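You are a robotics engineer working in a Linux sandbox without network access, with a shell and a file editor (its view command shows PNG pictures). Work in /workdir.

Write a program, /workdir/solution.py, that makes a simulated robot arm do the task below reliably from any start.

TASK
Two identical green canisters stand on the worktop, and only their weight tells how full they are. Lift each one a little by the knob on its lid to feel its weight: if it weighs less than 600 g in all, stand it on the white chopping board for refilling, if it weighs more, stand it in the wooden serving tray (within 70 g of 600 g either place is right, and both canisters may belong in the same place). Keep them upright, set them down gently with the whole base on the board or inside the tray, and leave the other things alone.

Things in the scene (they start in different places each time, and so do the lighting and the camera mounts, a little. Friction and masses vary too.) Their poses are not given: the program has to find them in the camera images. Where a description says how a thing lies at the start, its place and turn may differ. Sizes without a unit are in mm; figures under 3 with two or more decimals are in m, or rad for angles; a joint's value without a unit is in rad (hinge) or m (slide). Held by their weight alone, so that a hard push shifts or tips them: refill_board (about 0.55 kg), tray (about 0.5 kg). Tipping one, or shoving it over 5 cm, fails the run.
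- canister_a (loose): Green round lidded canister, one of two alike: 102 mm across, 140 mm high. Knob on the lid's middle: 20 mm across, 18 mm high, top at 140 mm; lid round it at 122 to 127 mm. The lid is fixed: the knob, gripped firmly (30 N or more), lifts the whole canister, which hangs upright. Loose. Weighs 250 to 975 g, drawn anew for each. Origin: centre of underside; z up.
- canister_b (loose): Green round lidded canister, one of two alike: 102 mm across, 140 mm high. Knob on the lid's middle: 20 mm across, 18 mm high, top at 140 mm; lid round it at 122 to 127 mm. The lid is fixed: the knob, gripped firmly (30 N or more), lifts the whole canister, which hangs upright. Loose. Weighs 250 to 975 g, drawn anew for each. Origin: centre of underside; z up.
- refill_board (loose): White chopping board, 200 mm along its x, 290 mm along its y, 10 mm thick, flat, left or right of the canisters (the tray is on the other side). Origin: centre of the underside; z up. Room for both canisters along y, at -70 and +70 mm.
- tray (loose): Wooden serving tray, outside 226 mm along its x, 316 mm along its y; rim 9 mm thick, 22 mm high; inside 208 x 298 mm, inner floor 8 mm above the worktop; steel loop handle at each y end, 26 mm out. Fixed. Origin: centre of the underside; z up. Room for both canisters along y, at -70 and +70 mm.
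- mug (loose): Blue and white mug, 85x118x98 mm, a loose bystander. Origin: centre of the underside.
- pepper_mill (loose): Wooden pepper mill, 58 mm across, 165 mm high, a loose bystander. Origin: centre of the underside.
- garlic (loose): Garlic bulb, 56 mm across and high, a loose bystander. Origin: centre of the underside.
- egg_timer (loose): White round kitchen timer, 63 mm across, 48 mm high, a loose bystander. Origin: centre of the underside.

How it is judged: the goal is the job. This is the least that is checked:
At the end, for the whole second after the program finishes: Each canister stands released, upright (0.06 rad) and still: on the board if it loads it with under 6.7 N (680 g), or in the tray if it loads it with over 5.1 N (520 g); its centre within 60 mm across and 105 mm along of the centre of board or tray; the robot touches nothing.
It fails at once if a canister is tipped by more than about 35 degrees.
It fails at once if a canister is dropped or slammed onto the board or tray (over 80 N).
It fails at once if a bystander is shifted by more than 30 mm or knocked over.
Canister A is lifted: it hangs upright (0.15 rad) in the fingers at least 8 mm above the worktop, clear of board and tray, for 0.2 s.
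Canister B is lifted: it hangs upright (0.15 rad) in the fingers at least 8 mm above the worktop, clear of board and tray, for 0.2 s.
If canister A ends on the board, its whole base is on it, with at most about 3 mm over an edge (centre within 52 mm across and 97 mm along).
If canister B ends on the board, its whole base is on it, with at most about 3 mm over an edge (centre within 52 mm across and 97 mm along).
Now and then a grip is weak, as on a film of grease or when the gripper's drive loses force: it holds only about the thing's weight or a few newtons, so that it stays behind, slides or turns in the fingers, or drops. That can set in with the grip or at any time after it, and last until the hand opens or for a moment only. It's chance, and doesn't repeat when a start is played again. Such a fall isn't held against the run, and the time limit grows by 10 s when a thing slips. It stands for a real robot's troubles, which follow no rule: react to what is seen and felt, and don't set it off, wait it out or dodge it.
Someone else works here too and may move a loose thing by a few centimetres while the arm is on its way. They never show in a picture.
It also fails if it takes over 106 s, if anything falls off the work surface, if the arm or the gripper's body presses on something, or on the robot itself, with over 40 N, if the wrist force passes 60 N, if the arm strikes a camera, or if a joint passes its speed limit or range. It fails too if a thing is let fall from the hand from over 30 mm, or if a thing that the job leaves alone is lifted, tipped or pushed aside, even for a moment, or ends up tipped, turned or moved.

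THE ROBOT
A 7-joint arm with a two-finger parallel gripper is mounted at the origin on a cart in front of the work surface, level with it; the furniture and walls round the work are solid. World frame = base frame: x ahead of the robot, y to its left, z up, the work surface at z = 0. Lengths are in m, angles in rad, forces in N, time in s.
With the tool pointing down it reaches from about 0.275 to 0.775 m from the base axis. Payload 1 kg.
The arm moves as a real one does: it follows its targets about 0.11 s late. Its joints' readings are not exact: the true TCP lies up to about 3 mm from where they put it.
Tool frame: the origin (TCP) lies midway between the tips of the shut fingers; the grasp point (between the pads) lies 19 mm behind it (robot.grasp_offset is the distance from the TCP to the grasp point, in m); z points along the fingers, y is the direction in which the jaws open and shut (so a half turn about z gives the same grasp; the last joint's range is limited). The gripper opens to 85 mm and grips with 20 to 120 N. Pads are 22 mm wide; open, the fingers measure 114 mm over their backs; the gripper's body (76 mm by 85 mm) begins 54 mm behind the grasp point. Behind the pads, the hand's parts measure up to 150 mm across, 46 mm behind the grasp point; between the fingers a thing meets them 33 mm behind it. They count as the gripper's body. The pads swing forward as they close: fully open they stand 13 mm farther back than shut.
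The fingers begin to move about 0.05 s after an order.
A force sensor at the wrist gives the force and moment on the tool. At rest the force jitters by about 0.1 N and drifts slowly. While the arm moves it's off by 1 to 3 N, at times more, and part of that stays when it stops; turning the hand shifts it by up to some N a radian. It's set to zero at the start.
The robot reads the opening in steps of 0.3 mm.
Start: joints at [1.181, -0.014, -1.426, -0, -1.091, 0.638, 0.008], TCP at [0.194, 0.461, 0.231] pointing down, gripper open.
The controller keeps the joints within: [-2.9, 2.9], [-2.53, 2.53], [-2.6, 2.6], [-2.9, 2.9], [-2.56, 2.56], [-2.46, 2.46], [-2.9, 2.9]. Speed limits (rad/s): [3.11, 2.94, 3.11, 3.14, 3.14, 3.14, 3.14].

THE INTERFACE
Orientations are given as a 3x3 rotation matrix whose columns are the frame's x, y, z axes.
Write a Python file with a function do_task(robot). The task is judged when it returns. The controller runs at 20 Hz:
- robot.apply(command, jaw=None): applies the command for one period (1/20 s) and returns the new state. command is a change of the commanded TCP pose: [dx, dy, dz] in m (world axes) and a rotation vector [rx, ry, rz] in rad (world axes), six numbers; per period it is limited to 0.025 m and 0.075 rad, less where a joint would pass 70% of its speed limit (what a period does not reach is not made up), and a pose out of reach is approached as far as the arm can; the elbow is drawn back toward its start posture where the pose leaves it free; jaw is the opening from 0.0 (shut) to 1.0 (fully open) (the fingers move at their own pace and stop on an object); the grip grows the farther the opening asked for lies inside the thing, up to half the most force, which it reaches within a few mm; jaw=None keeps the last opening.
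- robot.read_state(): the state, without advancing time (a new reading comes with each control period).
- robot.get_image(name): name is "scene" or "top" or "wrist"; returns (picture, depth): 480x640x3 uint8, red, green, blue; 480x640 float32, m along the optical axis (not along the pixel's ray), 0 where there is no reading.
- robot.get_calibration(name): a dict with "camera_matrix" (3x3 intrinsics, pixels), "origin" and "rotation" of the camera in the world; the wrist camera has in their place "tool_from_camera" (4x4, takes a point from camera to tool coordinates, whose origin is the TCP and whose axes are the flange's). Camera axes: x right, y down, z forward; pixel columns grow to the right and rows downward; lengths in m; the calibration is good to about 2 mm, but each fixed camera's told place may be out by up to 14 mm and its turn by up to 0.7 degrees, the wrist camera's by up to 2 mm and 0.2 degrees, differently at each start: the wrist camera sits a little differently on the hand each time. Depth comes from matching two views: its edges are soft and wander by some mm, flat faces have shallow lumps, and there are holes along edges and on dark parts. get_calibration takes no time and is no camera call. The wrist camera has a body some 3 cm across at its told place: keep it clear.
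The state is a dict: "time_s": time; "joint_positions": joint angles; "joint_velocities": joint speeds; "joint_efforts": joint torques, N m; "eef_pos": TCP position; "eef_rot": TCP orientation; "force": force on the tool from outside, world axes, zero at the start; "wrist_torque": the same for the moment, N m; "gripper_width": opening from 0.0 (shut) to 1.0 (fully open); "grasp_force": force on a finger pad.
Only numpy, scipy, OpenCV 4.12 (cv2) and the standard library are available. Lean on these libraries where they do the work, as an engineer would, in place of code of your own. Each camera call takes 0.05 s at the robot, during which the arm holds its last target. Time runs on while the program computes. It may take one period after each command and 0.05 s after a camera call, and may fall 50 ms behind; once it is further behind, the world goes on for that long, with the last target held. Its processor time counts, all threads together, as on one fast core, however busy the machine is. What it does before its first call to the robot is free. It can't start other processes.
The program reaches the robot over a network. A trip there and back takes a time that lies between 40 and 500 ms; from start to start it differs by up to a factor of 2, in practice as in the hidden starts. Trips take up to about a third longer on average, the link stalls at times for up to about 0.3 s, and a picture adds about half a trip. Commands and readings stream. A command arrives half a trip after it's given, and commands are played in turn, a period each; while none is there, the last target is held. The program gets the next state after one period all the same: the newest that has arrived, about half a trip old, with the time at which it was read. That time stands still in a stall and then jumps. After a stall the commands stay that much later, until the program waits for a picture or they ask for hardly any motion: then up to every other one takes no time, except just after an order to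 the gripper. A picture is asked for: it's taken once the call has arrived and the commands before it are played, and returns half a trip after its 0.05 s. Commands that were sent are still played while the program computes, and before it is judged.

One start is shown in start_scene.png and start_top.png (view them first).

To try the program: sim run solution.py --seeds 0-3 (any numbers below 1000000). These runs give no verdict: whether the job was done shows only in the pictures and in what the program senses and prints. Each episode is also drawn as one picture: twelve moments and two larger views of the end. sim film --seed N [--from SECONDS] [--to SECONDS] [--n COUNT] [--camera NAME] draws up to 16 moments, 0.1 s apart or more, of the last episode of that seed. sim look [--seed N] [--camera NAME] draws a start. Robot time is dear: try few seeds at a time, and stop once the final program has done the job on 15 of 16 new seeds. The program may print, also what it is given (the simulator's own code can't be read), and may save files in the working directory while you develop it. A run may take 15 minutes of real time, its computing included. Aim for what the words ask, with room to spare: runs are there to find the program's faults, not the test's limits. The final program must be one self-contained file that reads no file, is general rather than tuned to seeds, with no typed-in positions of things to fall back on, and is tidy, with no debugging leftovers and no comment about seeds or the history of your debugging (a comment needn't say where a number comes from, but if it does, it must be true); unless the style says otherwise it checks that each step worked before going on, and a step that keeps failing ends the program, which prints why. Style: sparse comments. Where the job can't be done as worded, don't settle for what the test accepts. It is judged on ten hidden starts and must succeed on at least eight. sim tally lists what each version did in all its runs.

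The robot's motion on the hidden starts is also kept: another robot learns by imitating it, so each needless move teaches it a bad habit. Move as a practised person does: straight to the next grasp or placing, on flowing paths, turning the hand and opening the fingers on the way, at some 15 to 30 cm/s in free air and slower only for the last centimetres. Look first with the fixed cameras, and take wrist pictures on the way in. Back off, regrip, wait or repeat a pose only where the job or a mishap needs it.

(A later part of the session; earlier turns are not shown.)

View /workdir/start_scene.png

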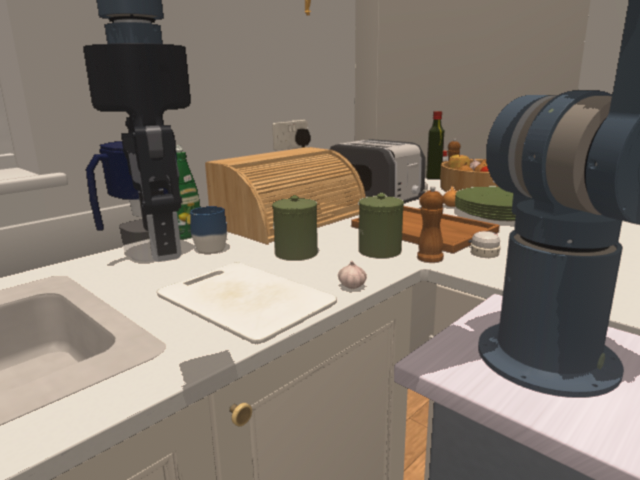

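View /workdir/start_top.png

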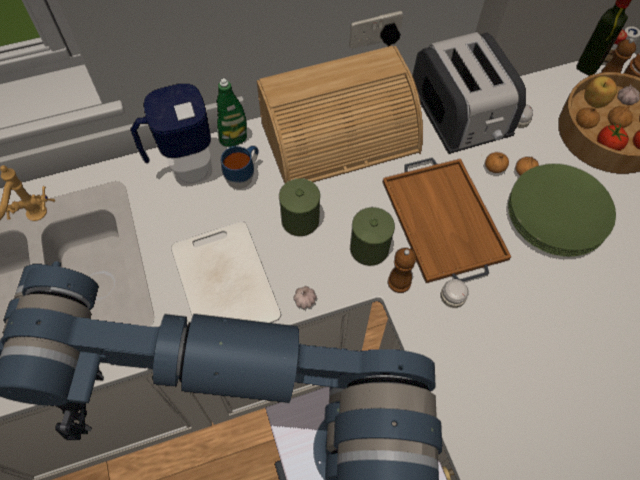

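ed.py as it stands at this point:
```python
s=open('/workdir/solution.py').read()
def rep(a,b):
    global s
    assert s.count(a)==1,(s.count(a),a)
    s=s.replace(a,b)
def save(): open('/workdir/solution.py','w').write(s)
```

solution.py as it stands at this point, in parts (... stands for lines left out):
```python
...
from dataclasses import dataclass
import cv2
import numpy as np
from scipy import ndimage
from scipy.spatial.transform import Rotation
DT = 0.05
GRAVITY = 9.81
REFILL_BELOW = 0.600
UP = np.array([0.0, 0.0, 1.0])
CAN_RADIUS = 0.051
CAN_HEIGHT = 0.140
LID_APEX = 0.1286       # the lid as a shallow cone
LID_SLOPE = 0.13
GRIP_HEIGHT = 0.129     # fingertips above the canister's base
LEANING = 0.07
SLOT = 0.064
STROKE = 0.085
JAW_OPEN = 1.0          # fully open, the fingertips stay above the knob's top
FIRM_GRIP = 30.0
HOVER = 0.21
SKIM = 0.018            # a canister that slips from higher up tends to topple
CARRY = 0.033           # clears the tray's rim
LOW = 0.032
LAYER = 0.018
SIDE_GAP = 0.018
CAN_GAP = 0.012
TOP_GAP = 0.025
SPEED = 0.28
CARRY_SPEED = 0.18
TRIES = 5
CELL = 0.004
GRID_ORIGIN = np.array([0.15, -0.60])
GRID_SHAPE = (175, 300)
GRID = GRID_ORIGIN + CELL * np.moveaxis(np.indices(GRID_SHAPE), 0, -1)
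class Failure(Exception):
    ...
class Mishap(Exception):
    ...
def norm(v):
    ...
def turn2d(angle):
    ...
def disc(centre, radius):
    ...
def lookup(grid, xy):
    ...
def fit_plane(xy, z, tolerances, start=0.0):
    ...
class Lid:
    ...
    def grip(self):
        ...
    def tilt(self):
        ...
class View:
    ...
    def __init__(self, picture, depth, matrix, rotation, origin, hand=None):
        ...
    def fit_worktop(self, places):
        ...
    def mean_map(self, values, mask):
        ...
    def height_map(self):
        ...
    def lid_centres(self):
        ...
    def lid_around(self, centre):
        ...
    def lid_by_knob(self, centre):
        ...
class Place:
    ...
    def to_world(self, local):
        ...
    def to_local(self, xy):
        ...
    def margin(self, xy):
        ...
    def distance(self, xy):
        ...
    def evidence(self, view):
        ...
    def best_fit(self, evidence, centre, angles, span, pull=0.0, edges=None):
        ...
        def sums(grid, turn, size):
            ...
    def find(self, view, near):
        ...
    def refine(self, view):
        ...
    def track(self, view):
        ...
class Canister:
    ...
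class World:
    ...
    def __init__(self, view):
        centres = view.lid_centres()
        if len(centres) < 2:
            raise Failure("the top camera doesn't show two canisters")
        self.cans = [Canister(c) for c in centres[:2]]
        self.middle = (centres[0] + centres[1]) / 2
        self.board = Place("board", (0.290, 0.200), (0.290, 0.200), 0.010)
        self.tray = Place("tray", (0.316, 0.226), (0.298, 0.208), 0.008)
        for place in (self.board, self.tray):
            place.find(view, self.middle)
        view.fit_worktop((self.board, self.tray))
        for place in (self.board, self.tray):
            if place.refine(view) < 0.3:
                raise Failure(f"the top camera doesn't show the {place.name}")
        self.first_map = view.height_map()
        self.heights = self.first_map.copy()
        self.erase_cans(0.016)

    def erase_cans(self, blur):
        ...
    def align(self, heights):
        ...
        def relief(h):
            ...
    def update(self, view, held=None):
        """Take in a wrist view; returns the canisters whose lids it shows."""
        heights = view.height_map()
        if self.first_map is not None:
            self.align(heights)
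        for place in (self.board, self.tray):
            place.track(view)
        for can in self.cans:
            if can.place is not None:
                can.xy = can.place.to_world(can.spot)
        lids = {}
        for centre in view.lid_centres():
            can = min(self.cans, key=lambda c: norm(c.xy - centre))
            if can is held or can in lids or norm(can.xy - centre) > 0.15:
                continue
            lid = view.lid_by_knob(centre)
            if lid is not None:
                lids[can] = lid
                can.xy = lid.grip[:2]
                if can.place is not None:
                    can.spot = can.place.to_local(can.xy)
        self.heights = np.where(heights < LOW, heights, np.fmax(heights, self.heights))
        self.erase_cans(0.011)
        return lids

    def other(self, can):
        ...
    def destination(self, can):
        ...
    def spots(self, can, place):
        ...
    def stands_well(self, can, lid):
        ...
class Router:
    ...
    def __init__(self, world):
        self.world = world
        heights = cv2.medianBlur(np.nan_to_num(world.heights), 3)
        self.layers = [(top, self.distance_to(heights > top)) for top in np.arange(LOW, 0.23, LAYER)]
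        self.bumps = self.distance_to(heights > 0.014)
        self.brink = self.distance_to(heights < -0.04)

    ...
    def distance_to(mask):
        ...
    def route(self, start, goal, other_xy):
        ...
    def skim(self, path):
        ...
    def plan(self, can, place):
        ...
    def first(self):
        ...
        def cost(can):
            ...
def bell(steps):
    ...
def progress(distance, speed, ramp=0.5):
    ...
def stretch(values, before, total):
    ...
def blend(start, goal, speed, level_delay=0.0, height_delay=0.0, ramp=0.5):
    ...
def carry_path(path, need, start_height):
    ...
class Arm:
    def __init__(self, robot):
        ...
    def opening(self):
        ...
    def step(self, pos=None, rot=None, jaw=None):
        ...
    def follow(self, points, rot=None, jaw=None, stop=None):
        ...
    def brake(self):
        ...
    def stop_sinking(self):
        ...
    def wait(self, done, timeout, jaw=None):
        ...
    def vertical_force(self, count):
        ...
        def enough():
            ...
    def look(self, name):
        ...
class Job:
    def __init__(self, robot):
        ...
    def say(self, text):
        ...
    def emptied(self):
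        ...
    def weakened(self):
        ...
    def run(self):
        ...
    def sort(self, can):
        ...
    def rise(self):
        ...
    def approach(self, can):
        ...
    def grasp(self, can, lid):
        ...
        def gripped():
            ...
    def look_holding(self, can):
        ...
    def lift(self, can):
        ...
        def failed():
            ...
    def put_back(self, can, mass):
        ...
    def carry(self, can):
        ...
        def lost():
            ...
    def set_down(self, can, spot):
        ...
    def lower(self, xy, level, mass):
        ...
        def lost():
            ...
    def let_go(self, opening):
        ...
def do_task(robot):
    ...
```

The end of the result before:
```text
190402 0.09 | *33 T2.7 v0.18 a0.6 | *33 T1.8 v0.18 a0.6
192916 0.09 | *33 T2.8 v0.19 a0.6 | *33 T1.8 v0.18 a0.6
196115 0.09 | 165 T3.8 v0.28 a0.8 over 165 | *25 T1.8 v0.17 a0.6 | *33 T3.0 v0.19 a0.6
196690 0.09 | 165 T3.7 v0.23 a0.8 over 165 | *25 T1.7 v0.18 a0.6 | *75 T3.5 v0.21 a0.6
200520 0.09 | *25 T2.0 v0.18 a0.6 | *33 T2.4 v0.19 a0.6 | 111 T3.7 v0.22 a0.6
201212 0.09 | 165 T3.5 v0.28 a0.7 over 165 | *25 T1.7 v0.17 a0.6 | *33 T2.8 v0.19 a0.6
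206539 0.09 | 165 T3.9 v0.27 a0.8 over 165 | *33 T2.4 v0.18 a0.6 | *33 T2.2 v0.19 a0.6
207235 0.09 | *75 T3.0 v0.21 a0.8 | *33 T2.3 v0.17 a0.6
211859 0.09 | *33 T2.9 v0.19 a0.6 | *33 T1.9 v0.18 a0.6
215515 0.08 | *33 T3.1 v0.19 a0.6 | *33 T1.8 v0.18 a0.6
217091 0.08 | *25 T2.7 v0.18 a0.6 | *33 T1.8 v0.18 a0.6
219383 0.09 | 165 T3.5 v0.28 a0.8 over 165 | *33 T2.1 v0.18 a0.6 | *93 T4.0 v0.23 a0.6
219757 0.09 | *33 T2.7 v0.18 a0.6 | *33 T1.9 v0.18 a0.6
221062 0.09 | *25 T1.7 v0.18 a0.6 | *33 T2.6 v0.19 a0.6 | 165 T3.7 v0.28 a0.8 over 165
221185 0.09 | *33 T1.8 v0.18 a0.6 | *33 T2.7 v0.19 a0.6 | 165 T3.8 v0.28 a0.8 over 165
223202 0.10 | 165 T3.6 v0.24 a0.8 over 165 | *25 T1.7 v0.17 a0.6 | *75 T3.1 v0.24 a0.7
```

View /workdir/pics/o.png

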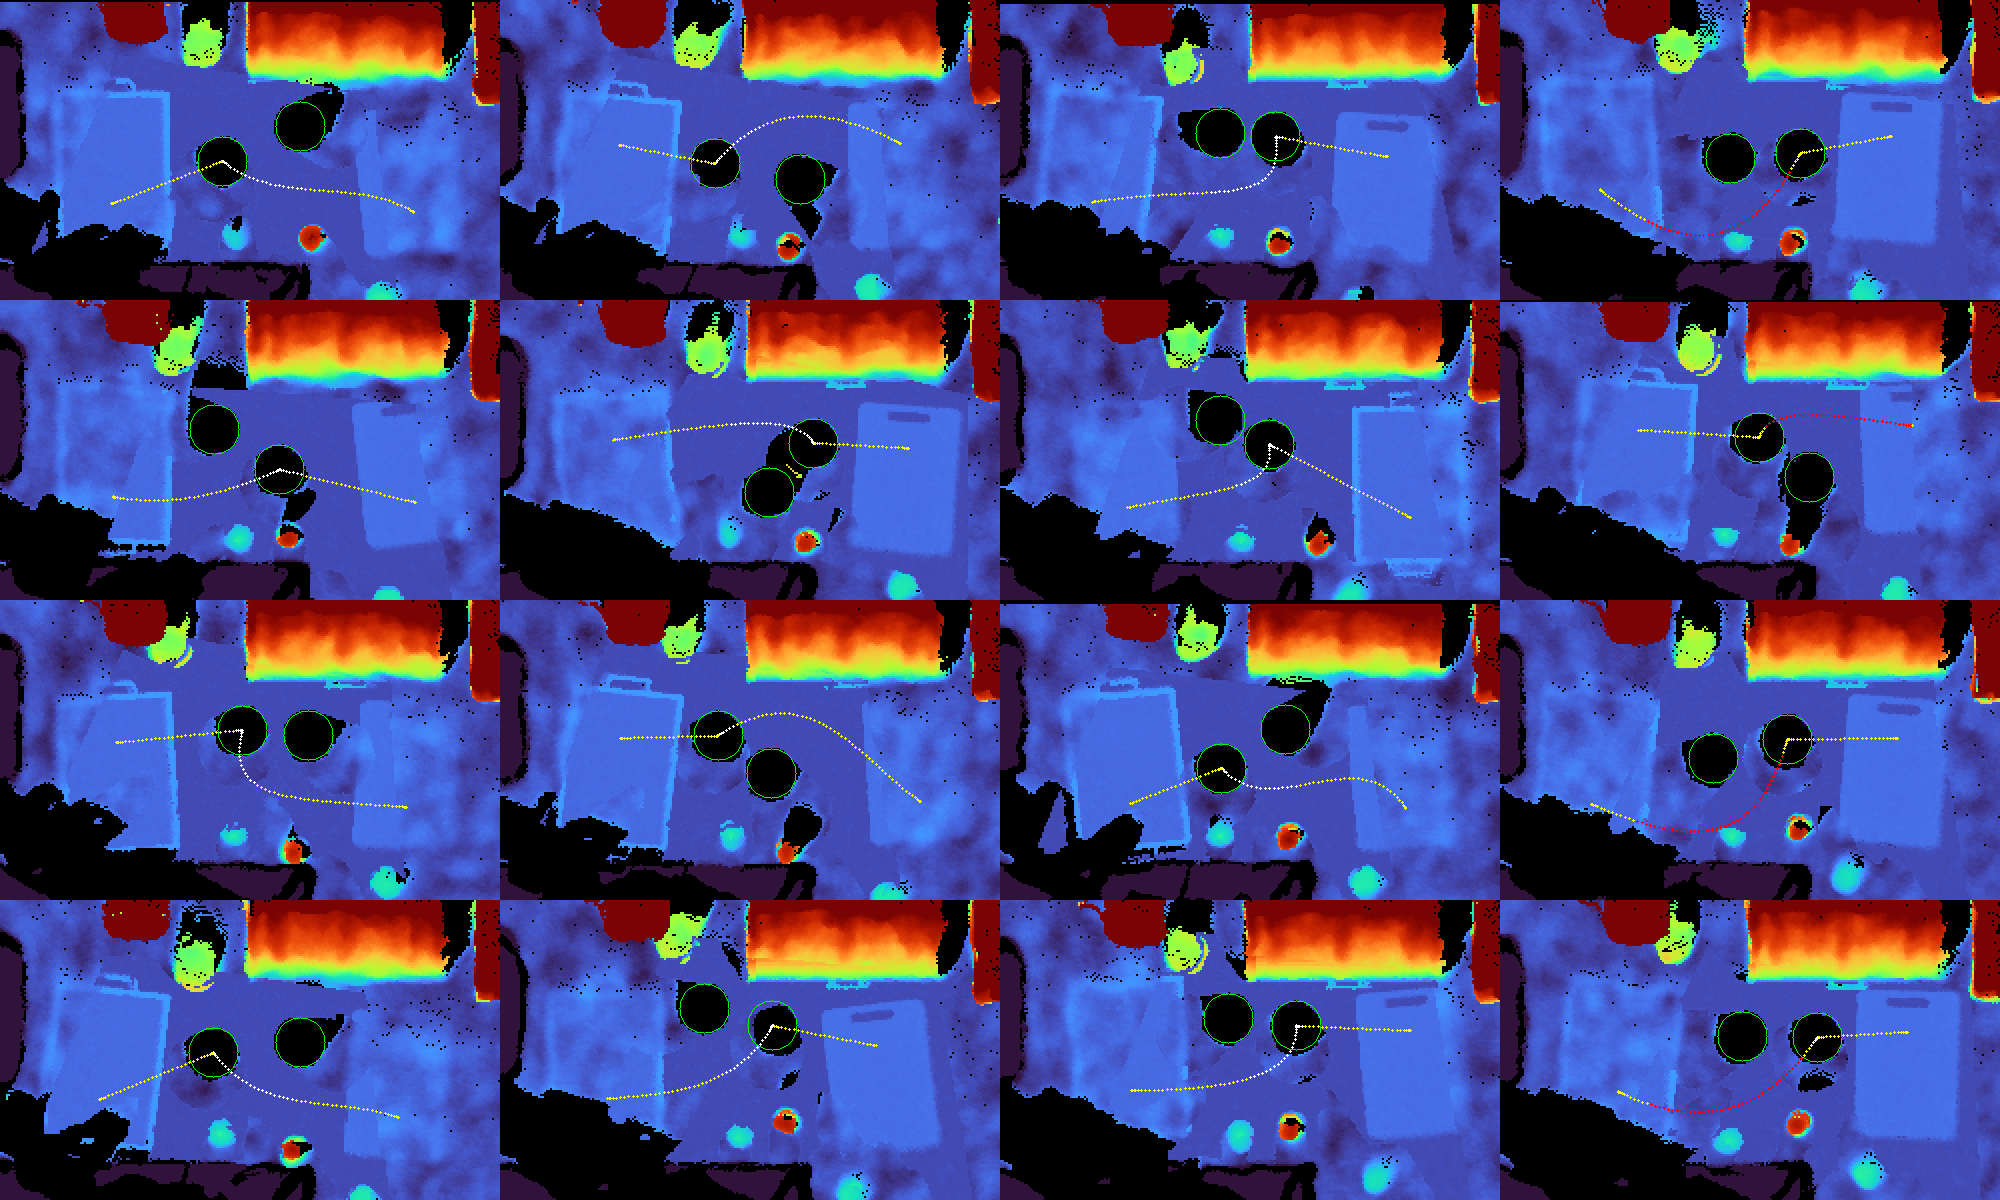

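```bash
cd /workdir; python3 - <<'E'
from ed import *
rep('''        self.heights = self.first_map.copy()
''','''        self.heights = self.first_map.copy()
        self.seen_close = np.zeros(GRID_SHAPE, bool)
''')
rep('''        self.erase_cans(0.011)
''','''        self.seen_close |= ~np.isnan(heights)
        self.erase_cans(0.011)
''')
rep('''        self.layers =''','''        if world.seen_close.any():
            # The top camera misses thin parts and hidden sides: there, things get extra room.
            swollen = cv2.dilate(heights, cv2.getStructuringElement(cv2.MORPH_ELLIPSE, (7, 7)))
            heights = np.where(world.seen_close | (swollen < LOW), heights, swollen)
        self.layers =''')
save()
E
python3 off3.py
```

View /workdir/pics/o.png

```bash
cd /workdir; cat solution.py
```

```text
190402 0.08 | *33 T2.7 v0.18 a0.6 | *33 T1.8 v0.18 a0.6
192916 0.08 | *25 T2.8 v0.18 a0.6 | *33 T2.0 v0.18 a0.7
196115 0.09 | 165 T3.8 v0.28 a0.8 over 165 | *25 T1.8 v0.17 a0.6 | *33 T3.0 v0.19 a0.6
196690 0.08 | 165 T3.7 v0.23 a0.8 over 165 | *25 T1.7 v0.18 a0.6 | *75 T3.5 v0.21 a0.6
200520 0.09 | *25 T2.0 v0.18 a0.6 | *33 T2.4 v0.19 a0.6 | 111 T3.7 v0.22 a0.7
201212 0.09 | 165 T3.5 v0.28 a0.7 over 165 | *33 T2.0 v0.18 a0.6 | *33 T3.2 v0.19 a0.6
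206539 0.09 | 165 T4.0 v0.27 a0.7 over 165 | *33 T2.4 v0.18 a0.6 | *33 T2.2 v0.19 a0.6
207235 0.09 | *75 T3.0 v0.22 a0.9 | *33 T2.3 v0.17 a0.6
211859 0.09 | *33 T2.9 v0.19 a0.6 | *33 T1.9 v0.18 a0.6
215515 0.09 | *33 T3.1 v0.19 a0.6 | *33 T1.8 v0.18 a0.6
217091 0.09 | *25 T2.7 v0.18 a0.6 | *33 T1.8 v0.18 a0.6
219383 0.09 | 165 T3.5 v0.28 a0.8 over 165 | *33 T2.1 v0.18 a0.6 | *93 T4.0 v0.23 a0.6
219757 0.09 | *33 T2.7 v0.18 a0.6 | *33 T1.9 v0.18 a0.6
221062 0.09 | *25 T1.7 v0.18 a0.6 | *33 T2.6 v0.19 a0.6 | 165 T3.7 v0.28 a0.8 over 165
221185 0.09 | *33 T1.8 v0.18 a0.6 | *33 T2.7 v0.19 a0.6 | 165 T3.8 v0.28 a0.8 over 165
223202 0.08 | 165 T3.6 v0.24 a0.8 over 165 | *25 T1.7 v0.17 a0.6 | *75 T3.1 v0.24 a0.7
```

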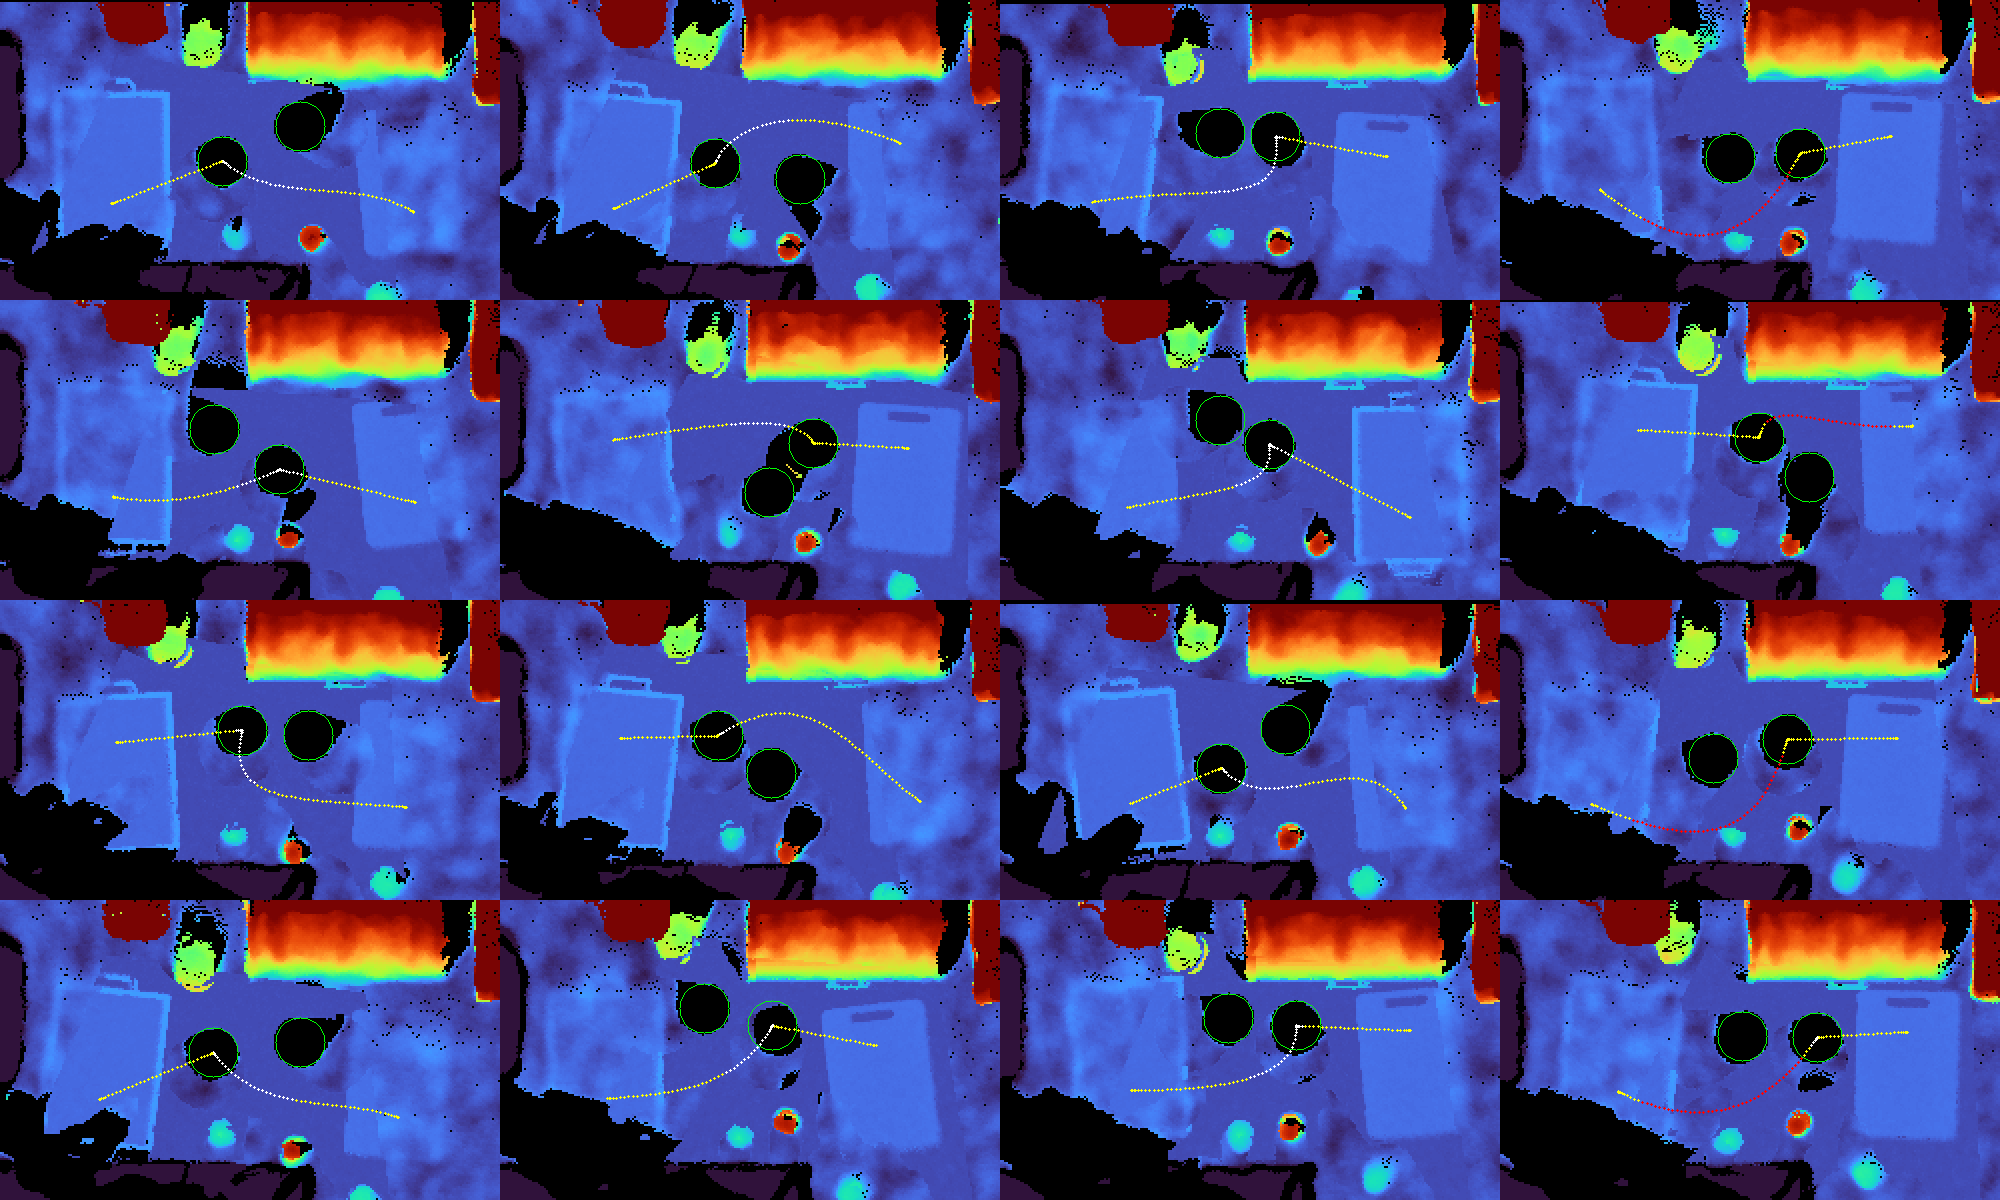

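```text
"""Weigh two canisters by their knobs; light ones go on the board, heavy ones in the tray."""
from dataclasses import dataclass

import cv2
import numpy as np
from scipy import ndimage
from scipy.spatial.transform import Rotation

DT = 0.05
GRAVITY = 9.81
REFILL_BELOW = 0.600
UP = np.array([0.0, 0.0, 1.0])

CAN_RADIUS = 0.051
CAN_HEIGHT = 0.140
LID_APEX = 0.1286       # the lid as a shallow cone
LID_SLOPE = 0.13
GRIP_HEIGHT = 0.129     # fingertips above the canister's base
LEANING = 0.07
SLOT = 0.064

STROKE = 0.085
JAW_OPEN = 1.0          # fully open, the fingertips stay above the knob's top
FIRM_GRIP = 30.0
HOVER = 0.21
SKIM = 0.018            # a canister that slips from higher up tends to topple
CARRY = 0.033           # clears the tray's rim
LOW = 0.032
LAYER = 0.018
SIDE_GAP = 0.018
CAN_GAP = 0.012
TOP_GAP = 0.025
SPEED = 0.28
CARRY_SPEED = 0.18
TRIES = 5

CELL = 0.004
GRID_ORIGIN = np.array([0.15, -0.60])
GRID_SHAPE = (175, 300)
GRID = GRID_ORIGIN + CELL * np.moveaxis(np.indices(GRID_SHAPE), 0, -1)


class Failure(Exception):
    """The job can't go on."""


class Mishap(Exception):
    """This try went wrong; the canister has to be found and taken again."""


def norm(v):
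    return np.linalg.norm(v, axis=-1)


def turn2d(angle):
    c, s = np.cos(angle), np.sin(angle)
    return np.array([[c, -s], [s, c]])


def disc(centre, radius):
    return norm(GRID - centre) < radius


def lookup(grid, xy):
    index = np.moveaxis((xy - GRID_ORIGIN) / CELL, -1, 0)
    return ndimage.map_coordinates(grid, index, order=1, mode="nearest")


def fit_plane(xy, z, tolerances, start=0.0):
    """Trimmed least squares for z = k0 x + k1 y + k2; returns k and the inlier count."""
    rows = np.column_stack([xy, np.ones(len(z))])
    k, keep = np.array([0.0, 0.0, start]), []
    for tolerance in tolerances:
        keep = np.flatnonzero(np.abs(rows @ k - z) < tolerance)
        if len(keep) < 30:
            break
        k = np.linalg.lstsq(rows[keep], z[keep], rcond=None)[0]
    return k, len(keep)


@dataclass
class Lid:
    base: np.ndarray
    axis: np.ndarray
    worktop: float      # height at which the same picture shows the worktop

    @property
    def grip(self):
        # Camera and joints disagree a little on heights; either may be the one that is off.
        return self.base + GRIP_HEIGHT * self.axis - 0.5 * self.worktop * UP

    @property
    def tilt(self):
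        return np.arccos(self.axis[2])


class View:
    """One picture as world points, with colour classes and heights above the worktop."""

    def __init__(self, picture, depth, matrix, rotation, origin, hand=None):
        self.fixed = hand is None
        step = 1 if self.fixed else 2
        kernel = np.ones((3, 3), np.uint8)
        depth = cv2.medianBlur(depth, 5 if self.fixed else 3)
        jump = cv2.morphologyEx(depth, cv2.MORPH_GRADIENT, kernel)
        v, u = np.nonzero(((depth > 0) & (jump < 0.025 * depth))[::step, ::step])
        v, u = v * step, u * step
        d = depth[v, u]
        rays = np.column_stack([(u - matrix[0, 2]) / matrix[0, 0] * d,
                                (v - matrix[1, 2]) / matrix[1, 1] * d, d])
        points = rays @ rotation.T + origin
        # What lies far below the worktop marks the place where its ray passes the edge.
        deep = points[:, 2] < -0.05
        points[deep, :2] = origin[:2] + (points[deep, :2] - origin[:2]) * origin[2] / (origin[2] - points[deep, 2:])
        cell = np.rint((points[:, :2] - GRID_ORIGIN) / CELL).astype(int)
        keep = ((cell >= 0) & (cell < GRID_SHAPE)).all(1) & (points[:, 2] < 0.35)
        points, cell = points[keep], cell[keep]
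        r, g, b = cv2.blur(picture, (3, 3))[v[keep], u[keep]].T.astype(np.float32)

        self.points = points
        self.cell = cell[:, 0] * GRID_SHAPE[1] + cell[:, 1]
        self.green = (g > 0.92 * r) & (g > 1.13 * b + 2)
        self.wood = (r > 1.25 * g) & (r > 1.5 * b)
        if self.fixed:
            grey = cv2.GaussianBlur(picture.mean(2, dtype=np.float32), (0, 0), 0.8)
            contrast = np.hypot(cv2.Sobel(grey, -1, 1, 0), cv2.Sobel(grey, -1, 0, 1))
            self.edge = np.minimum(contrast[v[keep], u[keep]] / 40, 1)
            self.scenery = np.ones(len(points), bool)
        else:
            self.scenery = (norm(points[:, :2] - hand[:2]) > 0.09) | (points[:, 2] < hand[2] - 0.02)
        self.fit_worktop(())

    def fit_worktop(self, places):
        points = self.points
        pale = points[~self.green & ~self.wood][::7]
        for place in places:
            pale = pale[(np.abs(place.to_local(pale[:, :2])) > np.array(place.size) / 2 + 0.015).any(1)]
        if self.fixed:
            start = np.median(pale[np.abs(pale[:, 2]) < 0.04, 2])
            k, _ = fit_plane(pale[:, :2], pale[:, 2], [0.015, 0.01, 0.007] + [0.005] * 4, start)
        else:
            k, _ = fit_plane(pale[:, :2], pale[:, 2], [0.005, 0.003, 0.002, 0.002])
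        self.plane = k
        self.height = points[:, 2] - points[:, :2] @ k[:2] - k[2]

    def mean_map(self, values, mask):
        size = GRID_SHAPE[0] * GRID_SHAPE[1]
        total = np.bincount(self.cell[mask], values[mask], size)
        count = np.bincount(self.cell[mask], minlength=size)
        return (total / np.maximum(count, 1)).reshape(GRID_SHAPE).astype(np.float32)

    def height_map(self):
        """Highest point in each cell, NaN where nothing was seen."""
        top = np.full(GRID_SHAPE[0] * GRID_SHAPE[1], -np.inf)
        np.maximum.at(top, self.cell[self.scenery], self.height[self.scenery])
        return np.where(np.isinf(top), np.nan, top).reshape(GRID_SHAPE).astype(np.float32)

    def lid_centres(self):
        """Centres of the green discs at lid height, the most complete first."""
        lid = self.green & (self.height > 0.10) & (self.height < 0.19)
        seen = self.mean_map(np.ones(len(lid)), lid)
        size = 2 * int(CAN_RADIUS / CELL) + 1
        kernel = cv2.getStructuringElement(cv2.MORPH_ELLIPSE, (size, size)).astype(np.float32)
        cover = cv2.GaussianBlur(cv2.filter2D(seen, -1, kernel / kernel.sum()), (0, 0), 1.0)
        centres = []
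        while cover.max() > 0.5:
            centres.append(GRID[np.unravel_index(cover.argmax(), GRID_SHAPE)].copy())
            cover[disc(centres[-1], 1.8 * CAN_RADIUS)] = 0
        return centres

    def lid_around(self, centre):
        """Pose of the canister whose lid has the given centre, or None."""
        offset = self.points[:, :2] - centre
        radius = norm(offset)
        ring = self.green & (radius > 0.016) & (radius < 0.042) & (self.height > 0.09)
        if ring.sum() < 200:
            return None
        z = self.points[ring, 2] + LID_SLOPE * radius[ring]
        k, count = fit_plane(offset[ring], z, [0.02, 0.006, 0.003, 0.002], np.median(z))
        if count < 0.6 * len(z):
            return None
        axis = np.array([-k[0], -k[1], 1.0])
        axis /= norm(axis)
        return Lid(np.append(centre, k[2]) - LID_APEX * axis, axis, self.plane @ np.append(centre, 1))

    def lid_by_knob(self, centre):
        """Pose of the canister near centre, centred on its knob, or None."""
        lid = self.lid_around(centre)
        for _ in range(2):
            if lid is None:
                return None
            relative = self.points[self.green] - lid.base
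            along = relative @ lid.axis
            across = relative - np.outer(along, lid.axis)
            knob = (norm(across) < 0.025) & (np.abs(along - CAN_HEIGHT) < 0.005)
            if knob.sum() < 15:
                return None
            lid = self.lid_around((lid.base + across[knob].mean(0) + LID_APEX * lid.axis)[:2])
        return lid


@dataclass
class Place:
    """The board or the tray; its own coordinates are (along, across)."""
    name: str
    size: tuple
    room: tuple
    floor: float
    centre: np.ndarray = None
    angle: float = 0.0
    in_view: bool = False

    def to_world(self, local):
        return self.centre + turn2d(self.angle) @ local

    def to_local(self, xy):
        return (xy - self.centre) @ turn2d(self.angle)

    def margin(self, xy):
        """Least distance from a canister's base at xy to the edge of the flat area."""
        return np.min(np.array(self.room) / 2 - np.abs(self.to_local(xy))) - CAN_RADIUS

    def distance(self, xy):
        return norm(np.maximum(np.abs(self.to_local(xy)) - np.array(self.size) / 2, 0))

    def evidence(self, view):
        """Per cell: +1 looks like this place, -1 doesn't, 0 hidden."""
        if self.name == "tray":
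            vote = np.where(view.wood & (view.height > -0.01), 1.0, -1.0)
        else:
            vote = np.clip((view.height - self.floor / 2) / (self.floor / 3), -1, 1)
            vote[view.wood | view.green | (view.height > 2.2 * self.floor)] = -1
        return view.mean_map(vote, view.height < (0.2 if view.fixed else LOW))

    def best_fit(self, evidence, centre, angles, span, pull=0.0, edges=None):
        """Best (score, centre, angle) of the outline near centre; pull favours staying put."""
        box = np.rint(np.array(self.size) / CELL / 2).astype(int) * 2 + 1
        reach = int(span / CELL)
        half = box // 2 + reach + 1
        shifts = np.moveaxis(np.mgrid[-reach:reach + 1, -reach:reach + 1], 0, -1) * CELL
        drag = pull * norm(shifts)

        def sums(grid, turn, size):
            corner = (centre - GRID_ORIGIN) / CELL - turn @ half
            patch = cv2.warpAffine(grid, np.column_stack([turn[::-1, ::-1], corner[::-1]]), 2 * half[::-1] + 1,
                                   flags=cv2.INTER_LINEAR | cv2.WARP_INVERSE_MAP)
            total = cv2.boxFilter(patch, -1, size[::-1], normalize=False)
            return total[half[0] - reach:half[0] + reach + 1, half[1] - reach:half[1] + reach + 1]

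        best = (-np.inf, None, None)
        for angle in angles:
            turn = turn2d(angle)
            score = sums(evidence, turn, box) / box.prod() - drag - 0.1 * pull * abs(angle - self.angle)
            if edges is not None:
                score += (sums(edges, turn, box + 2) - sums(edges, turn, box - 2)) / (4 * box.sum())
            i = np.unravel_index(score.argmax(), score.shape)
            if score[i] > best[0]:
                best = (score[i], centre + turn @ shifts[i], angle)
        return best

    def find(self, view, near):
        _, self.centre, self.angle = self.best_fit(self.evidence(view), near, np.radians(range(-90, 90, 10)), 0.45)

    def refine(self, view):
        edges = view.mean_map(view.edge, view.height < LOW)
        angles = self.angle + np.radians(np.arange(-24, 25, 1.5))
        score, self.centre, self.angle = self.best_fit(self.evidence(view), self.centre, angles, 0.05, edges=edges)
        return score

    def track(self, view):
        angles = self.angle + np.radians(np.arange(-16, 17, 1.0))
        score, centre, angle = self.best_fit(self.evidence(view), self.centre, angles, 0.06, pull=0.2)
        self.in_view = score > 0.08
        if self.in_view:
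            self.centre, self.angle = centre, angle


@dataclass(eq=False)
class Canister:
    xy: np.ndarray
    mass: float = None
    place: Place = None
    spot: np.ndarray = None


class World:
    """What is known of the canisters, the two places and everything in the way."""

    def __init__(self, view):
        centres = view.lid_centres()
        if len(centres) < 2:
            raise Failure("the top camera doesn't show two canisters")
        self.cans = [Canister(c) for c in centres[:2]]
        self.middle = (centres[0] + centres[1]) / 2
        self.board = Place("board", (0.290, 0.200), (0.290, 0.200), 0.010)
        self.tray = Place("tray", (0.316, 0.226), (0.298, 0.208), 0.008)
        for place in (self.board, self.tray):
            place.find(view, self.middle)
        view.fit_worktop((self.board, self.tray))
        for place in (self.board, self.tray):
            if place.refine(view) < 0.3:
                raise Failure(f"the top camera doesn't show the {place.name}")
        self.first_map = view.height_map()
        self.heights = self.first_map.copy()
        self.seen_close = np.zeros(GRID_SHAPE, bool)
        self.erase_cans(0.016)

    def erase_cans(self, blur):
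        for can in self.cans:
            self.heights[disc(can.xy, CAN_RADIUS + blur) & (self.heights > 0.024)] = np.nan

    def align(self, heights):
        """Shift what the top camera gave so that it agrees with a wrist view."""
        def relief(h):
            return np.interp(h, [-0.1, -0.03, 0.0, 0.02, 0.06], [-1.0, 0.0, 0.0, 0.5, 1.0])

        rows, cols = np.nonzero(~np.isnan(heights[8:-8, 8:-8]))
        rows, cols = rows + 8, cols + 8
        wrist, top = relief(heights[rows, cols]), relief(self.first_map)
        shifts = [(i, j) for i in range(-7, 8) for j in range(-7, 8)]
        misfit = [np.nanmean(np.abs(top[rows - i, cols - j] - wrist)) for i, j in shifts]
        shift = np.array(shifts[np.argmin(misfit)])
        self.heights = ndimage.shift(self.heights, shift, order=0, cval=np.nan)
        for can in self.cans:
            can.xy = can.xy + shift * CELL
        for place in (self.board, self.tray):
            place.centre = place.centre + shift * CELL
        self.first_map = None

    def update(self, view, held=None):
        """Take in a wrist view; returns the canisters whose lids it shows."""
        heights = view.height_map()
        if self.first_map is not None:
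            self.align(heights)
        for place in (self.board, self.tray):
            place.track(view)
        for can in self.cans:
            if can.place is not None:
                can.xy = can.place.to_world(can.spot)
        lids = {}
        for centre in view.lid_centres():
            can = min(self.cans, key=lambda c: norm(c.xy - centre))
            if can is held or can in lids or norm(can.xy - centre) > 0.15:
                continue
            lid = view.lid_by_knob(centre)
            if lid is not None:
                lids[can] = lid
                can.xy = lid.grip[:2]
                if can.place is not None:
                    can.spot = can.place.to_local(can.xy)
        self.heights = np.where(heights < LOW, heights, np.fmax(heights, self.heights))
        self.seen_close |= ~np.isnan(heights)
        self.erase_cans(0.011)
        return lids

    def other(self, can):
        return self.cans[1 - self.cans.index(can)]

    def destination(self, can):
        return self.board if can.mass < REFILL_BELOW else self.tray

    def spots(self, can, place):
        """Where can may stand in place, leaving room for the other canister."""
        other = self.other(can)
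        if other.place is place:
            along = other.spot[0] - np.copysign(2 * SLOT, other.spot[0])
            return [np.array([np.clip(along, -0.074, 0.074), 0.0])]
        if other.place is None:
            return [np.array([SLOT, 0.0]), np.array([-SLOT, 0.0])]
        return [np.zeros(2)]

    def stands_well(self, can, lid):
< truncated lines 373-438 >
...   other = self.world.other(can)
        options = []
        for spot in self.world.spots(can, place):
            goal = place.to_world(spot)
            cost, path, need = self.route(can.xy, goal, other.xy)
            if other.place is None:
                cost += 0.5 * self.route(other.xy, place.to_world(-spot), goal)[0]
            options.append((cost, spot, path, need))
        return min(options, key=lambda option: option[0])

    def first(self):
        """The canister that is less hemmed in by the other, wherever it has to go."""
        def cost(can):
            other = self.world.other(can)
            return sum(min(self.route(can.xy, place.to_world(spot), other.xy)[0]
                           for spot in self.world.spots(can, place))
                       for place in (self.world.board, self.world.tray))
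        return min(self.world.cans, key=cost)


def bell(steps):
    window = np.hanning(steps + 2)[1:-1]
    return window / window.sum()


def progress(distance, speed, ramp=0.5):
    """Share of the way covered after each period, with smooth start and stop."""
    cruise = np.ones(max(int(np.ceil(distance / speed / DT)), 3))
    return np.cumsum(np.convolve(cruise, bell(int(ramp / DT)))) / len(cruise)


def stretch(values, before, total):
    return np.concatenate([np.zeros(before), values, np.ones(total - before - len(values))])


def blend(start, goal, speed, level_delay=0.0, height_delay=0.0, ramp=0.5):
    """Path on which the level and the vertical move overlap, each after its delay."""
    level = progress(norm(goal[:2] - start[:2]), speed, ramp)
    height = progress(abs(goal[2] - start[2]), 0.6 * speed, ramp)
    a, b = round(level_delay / DT), round(height_delay / DT)
    if not level_delay and not height_delay:
        level = height = max(level, height, key=len)
    total = max(a + len(level), b + len(height))
    level, height = stretch(level, a, total), stretch(height, b, total)
    return start + np.column_stack([level, level, height]) * (goal - start)


def carry_path(path, need, start_height):
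    """Timed base positions along path, on a smooth arch that stays above need."""
    along = np.append(0, np.cumsum(norm(np.diff(path, axis=0))))
    s = progress(along[-1], CARRY_SPEED, 0.6) * along[-1]
    window = 2 * int(0.6 * max(need.max() - CARRY, 0) / CARRY_SPEED / DT) + 9
    z = np.pad(np.interp(s, along, need), window, constant_values=(start_height, need[-1]))
    z = ndimage.convolve1d(ndimage.maximum_filter1d(z, window), bell(window), mode="nearest")
    s = np.pad(s, window, mode="edge")
    points = np.column_stack([np.interp(s, along, path[:, 0]), np.interp(s, along, path[:, 1]), z])
    moving = np.flatnonzero(norm(np.diff(points, axis=0)) > 1e-5)
    return points[moving[0] + 1:moving[-1] + 2] if len(moving) else points[-1:]


class Arm:
    def __init__(self, robot):
        self.robot = robot
        self.state = robot.read_state()
        self.pos = self.state["eef_pos"].copy()
        self.rot = Rotation.from_matrix(self.state["eef_rot"])
        self.velocity = np.zeros(3)

    @property
    def opening(self):
        return self.state["gripper_width"] * STROKE

    def step(self, pos=None, rot=None, jaw=None):
        move = np.zeros(3) if pos is None else pos - self.pos
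        turn = np.zeros(3) if rot is None else (rot * self.rot.inv()).as_rotvec()
        move *= min(1.0, 0.02 / max(norm(move), 1e-9))
        turn *= min(1.0, 0.06 / max(norm(turn), 1e-9))
        self.state = self.robot.apply(np.concatenate([move, turn]), jaw)
        self.pos = self.pos + move
        self.rot = Rotation.from_rotvec(turn) * self.rot
        self.velocity = move / DT

    def follow(self, points, rot=None, jaw=None, stop=None):
        """Stream the points, turning to rot on the way; False if stop() cut it short."""
        start = self.rot
        turn = np.zeros(3) if rot is None else (rot * start.inv()).as_rotvec()
        for point, share in zip(points, np.cumsum(bell(len(points)))):
            self.step(point, Rotation.from_rotvec(turn * share) * start, jaw)
            if stop is not None and stop():
                return False
        return True

    def brake(self):
        for share in (0.7, 0.55, 0.4):
            self.step(self.pos + share * self.velocity * DT)

    def stop_sinking(self):
        """Take back the downward travel that is still under way."""
        self.step(np.append(self.pos[:2], self.state["eef_pos"][2] + 0.003))

    def wait(self, done, timeout, jaw=None):
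        for _ in range(round(timeout / DT)):
            self.step(jaw=jaw)
            if done():
                return True
        return False

    def vertical_force(self, count):
        """Median of the next count fresh readings, standing still."""
        readings = {}

        def enough():
            readings[self.state["time_s"]] = self.state["force"][2]
            return len(readings) >= count

        if not self.wait(enough, 3.0):
            raise Failure("no fresh readings from the robot")
        return np.median(list(readings.values()))

    def look(self, name):
        picture, depth = self.robot.get_image(name)
        self.state = self.robot.read_state()
        calibration = self.robot.get_calibration(name)
        matrix = calibration["camera_matrix"]
        if name != "wrist":
            return View(picture, depth, matrix, calibration["rotation"], calibration["origin"])
        mount, rot, pos = calibration["tool_from_camera"], self.state["eef_rot"], self.state["eef_pos"]
        return View(picture, depth, matrix, rot @ mount[:3, :3], pos + rot @ mount[:3, 3], hand=pos)


class Job:
    def __init__(self, robot):
        self.arm = Arm(robot)
        self.world = World(self.arm.look("top"))
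        x, y = self.world.middle
        self.upright = Rotation.from_euler("xz", [np.pi, np.arctan2(y, x)])
        self.empty_force = 0.0
        self.support = 0.0          # height of what the canister stood on
        self.camera_bias = 0.0      # how much too high the wrist camera saw it there
        self.hang = GRIP_HEIGHT     # fingertips above the held canister's base
        self.tilt = 0.0

    def say(self, text):
        print(f"{self.arm.state['time_s']:5.1f} s  {text}")

    def emptied(self):
        return self.arm.opening < 0.009

    def weakened(self):
        return self.arm.state["grasp_force"] < FIRM_GRIP

    def run(self):
        world = self.world
        first = Router(world).first()
        can = world.other(first)
        self.sort(first)
        for _ in range(3):
            self.sort(can)
            self.rise()
            lids = world.update(self.arm.look("wrist"))
            wrong = [c for c in lids if not world.stands_well(c, lids[c])]
            if can in lids and not wrong:
                self.say("both canisters are in place")
                return
            can = wrong[0] if wrong else can
            can.place = None
        raise Failure("a canister doesn't stay in its place")

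    def sort(self, can):
        for _ in range(TRIES):
            try:
                lid = self.approach(can)
                if not self.world.stands_well(can, lid):
                    self.grasp(can, lid)
                    self.lift(can)
                    self.set_down(can, self.carry(can))
                can.place = self.world.destination(can)
                can.spot = can.place.to_local(can.xy)
                self.say(f"placed, {can.place.margin(can.xy) * 1000:.0f} mm from the {can.place.name}'s edge")
                return
            except Mishap as mishap:
                self.say(f"mishap: {mishap}")
                self.let_go(0.06)
        raise Failure(f"a canister was not in place after {TRIES} tries")

    def rise(self):
        arm = self.arm
        if arm.pos[2] < HOVER - 0.005:
            arm.follow(blend(arm.pos, np.append(arm.pos[:2], HOVER), SPEED, ramp=0.4), self.upright)

    def approach(self, can):
        """Go above the canister, unless the hand is there, and find its knob with the wrist camera."""
        arm = self.arm
        if norm(can.xy - arm.pos[:2]) < 0.06 and arm.pos[2] < HOVER:
            lid = self.world.update(arm.look("wrist")).get(can)
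            if lid is not None:
                beside, above = norm(lid.grip[:2] - arm.pos[:2]), arm.pos[2] - lid.grip[2]
                if above > 0.015 or (beside < 0.015 and lid.tilt < LEANING):
                    return lid
        for height in (HOVER, HOVER + 0.08):
            delay = 0.25 if arm.pos[2] < HOVER - 0.02 else 0.0
            arm.follow(blend(arm.pos, np.append(can.xy, height), SPEED, level_delay=delay), self.upright, JAW_OPEN)
            lid = self.world.update(arm.look("wrist")).get(can)
            if lid is not None:
                return lid
        raise Failure("no standing canister where one should be")

    def grasp(self, can, lid):
        arm = self.arm
        free = arm.state["force"].copy()
        leaning = lid.tilt > LEANING
        rot = Rotation.align_vectors([lid.axis], [UP])[0] * self.upright if leaning else self.upright
        delay = min(norm(lid.grip[:2] - arm.pos[:2]) * 6, 0.5) + 0.3 * leaning
        path = blend(arm.pos, lid.grip, SPEED, height_delay=delay)
        if not arm.follow(path, rot, stop=lambda: norm(arm.state["force"] - free) > 10):
            arm.stop_sinking()
            self.rise()
            raise Mishap("the fingers met something on the way down")

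        lid = self.world.update(arm.look("wrist")).get(can)
        if lid is None or norm(lid.grip - arm.pos) > 0.032:
            self.rise()
            raise Mishap("the knob is not between the fingers")
        if norm(lid.grip - arm.pos) > 0.004:
            arm.follow(blend(arm.pos, lid.grip, 0.1, ramp=0.3))
        raised = lid.base[2] - lid.worktop
        self.support = raised if raised > 0.004 else 0.0
        self.camera_bias = lid.base[2] - self.support
        self.hang, self.tilt = lid.grip[2] - self.support, 0.0

        readings = {}

        def gripped():
            if arm.opening > 0.03:
                readings[arm.state["time_s"]] = arm.state["force"][2]
            return arm.opening < 0.022 and arm.state["grasp_force"] > FIRM_GRIP + 15

        gripped()
        arm.follow(np.linspace(arm.pos, lid.grip, 4)[1:], jaw=0.0)
        if not arm.wait(gripped, 1.5) or self.emptied():
            raise Mishap("no firm grip on the knob")
        self.empty_force = np.median(list(readings.values()))

    def look_holding(self, can):
        """Take a wrist picture and note how the canister hangs in the fingers."""
        view = self.arm.look("wrist")
        tip = self.arm.state["eef_pos"]
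        can.xy = self.arm.pos[:2].copy()
        if self.emptied():
            raise Mishap("the canister slid out of the fingers")
        lid = view.lid_around(tip[:2])
        if lid is not None:
            self.hang, self.tilt = tip[2] - lid.base[2] + self.camera_bias, lid.tilt
        self.world.update(view, held=can)

    def lift(self, can):
        """Lift the canister a little, check the grip and weigh it."""
        arm = self.arm
        rest, hang = arm.pos.copy(), self.hang

        def failed():
            return self.emptied() or (self.weakened() and arm.pos[2] < rest[2] + 0.006)

        top = np.append(rest[:2], self.support + SKIM + GRIP_HEIGHT)
        if not arm.follow(blend(rest, top, 0.12, ramp=0.4), self.upright, stop=failed):
            raise Mishap("the grip gave way")
        self.look_holding(can)
        mass = can.mass
        if mass is None:
            mass = (self.empty_force - arm.vertical_force(7)) / GRAVITY
        if self.emptied():
            raise Mishap("the canister slid out while being weighed")
        if self.weakened() or self.hang > hang + 0.005 or not 0.18 < mass < 1.1:
            self.put_back(can, max(mass, 0.25))
            raise Mishap("the grip is not sound")
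        if can.mass is None:
            can.mass = mass
            self.say(f"weighs {mass * 1000:.0f} g: to the {self.world.destination(can).name}")

    def put_back(self, can, mass):
        for _ in range(3):
            if self.lower(can.xy, self.support, mass) or self.arm.pos[2] - self.hang < self.support + 0.005:
                return
            self.look_holding(can)

    def carry(self, can):
        arm = self.arm
        _, spot, path, need = Router(self.world).plan(can, self.world.destination(can))
        points = carry_path(path, need, arm.pos[2] - self.hang) + self.hang * UP

        def lost():
            if not self.emptied():
                can.xy = arm.state["eef_pos"][:2].copy()
            return self.emptied()

        if not arm.follow(points, stop=lost):
            arm.brake()
            raise Mishap("the canister slid out on the way")
        return spot

    def set_down(self, can, spot):
        arm, world = self.arm, self.world
        place = world.destination(can)
        for _ in range(TRIES):
            self.look_holding(can)
            spot = min(world.spots(can, place), key=lambda s: norm(s - spot))
            goal = place.to_world(spot)
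            if norm(goal - can.xy) > 0.02 or not place.in_view:
                above = np.append(goal, CARRY + self.hang)
                arm.follow(blend(arm.pos, above, 0.12, level_delay=0.15, ramp=0.4), stop=self.emptied)
                continue
            if norm(goal - can.xy) > 0.005:
                can.xy = goal
            if self.lower(can.xy, place.floor, can.mass):
                self.let_go(0.03)
                return
        raise Failure(f"can't find a flat stand on the {place.name}")

    def lower(self, xy, level, mass):
        """Lower until the weight is off the hand; True if that happens at the given level."""
        arm = self.arm
        relieved = arm.state["force"][2] + max(0.7 * mass * GRAVITY, 2.0)
        firm = not self.weakened()
        touch = level + self.hang
        early = CAN_RADIUS * max(self.tilt - 0.03, 0)

        def lost():
            return self.emptied() or (firm and self.weakened())

        # Slow enough to stop before shut fingers ram the knob, should the canister slip out now.
        goal = np.append(xy, min(touch + early, arm.pos[2]))
        path = blend(arm.pos, goal, 0.05, height_delay=min(10 * norm(xy - arm.pos[:2]), 0.2), ramp=0.3)
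        creep = goal - np.outer(np.arange(1, 61) * 0.0002, UP)
        felt = not arm.follow(np.vstack([path, creep]), stop=lambda: lost() or arm.state["force"][2] > relieved)
        if lost() or arm.state["eef_pos"][2] > touch + early + 0.003:
            arm.stop_sinking()
            return False
        return felt and arm.state["eef_pos"][2] > touch - 0.005

    def let_go(self, opening):
        if not self.arm.wait(lambda: self.arm.opening > opening, 2.0, jaw=JAW_OPEN):
            raise Failure("the gripper doesn't open")


def do_task(robot):
    try:
        Job(robot).run()
    except Failure as failure:
        print(f"stopped: {failure}")
```

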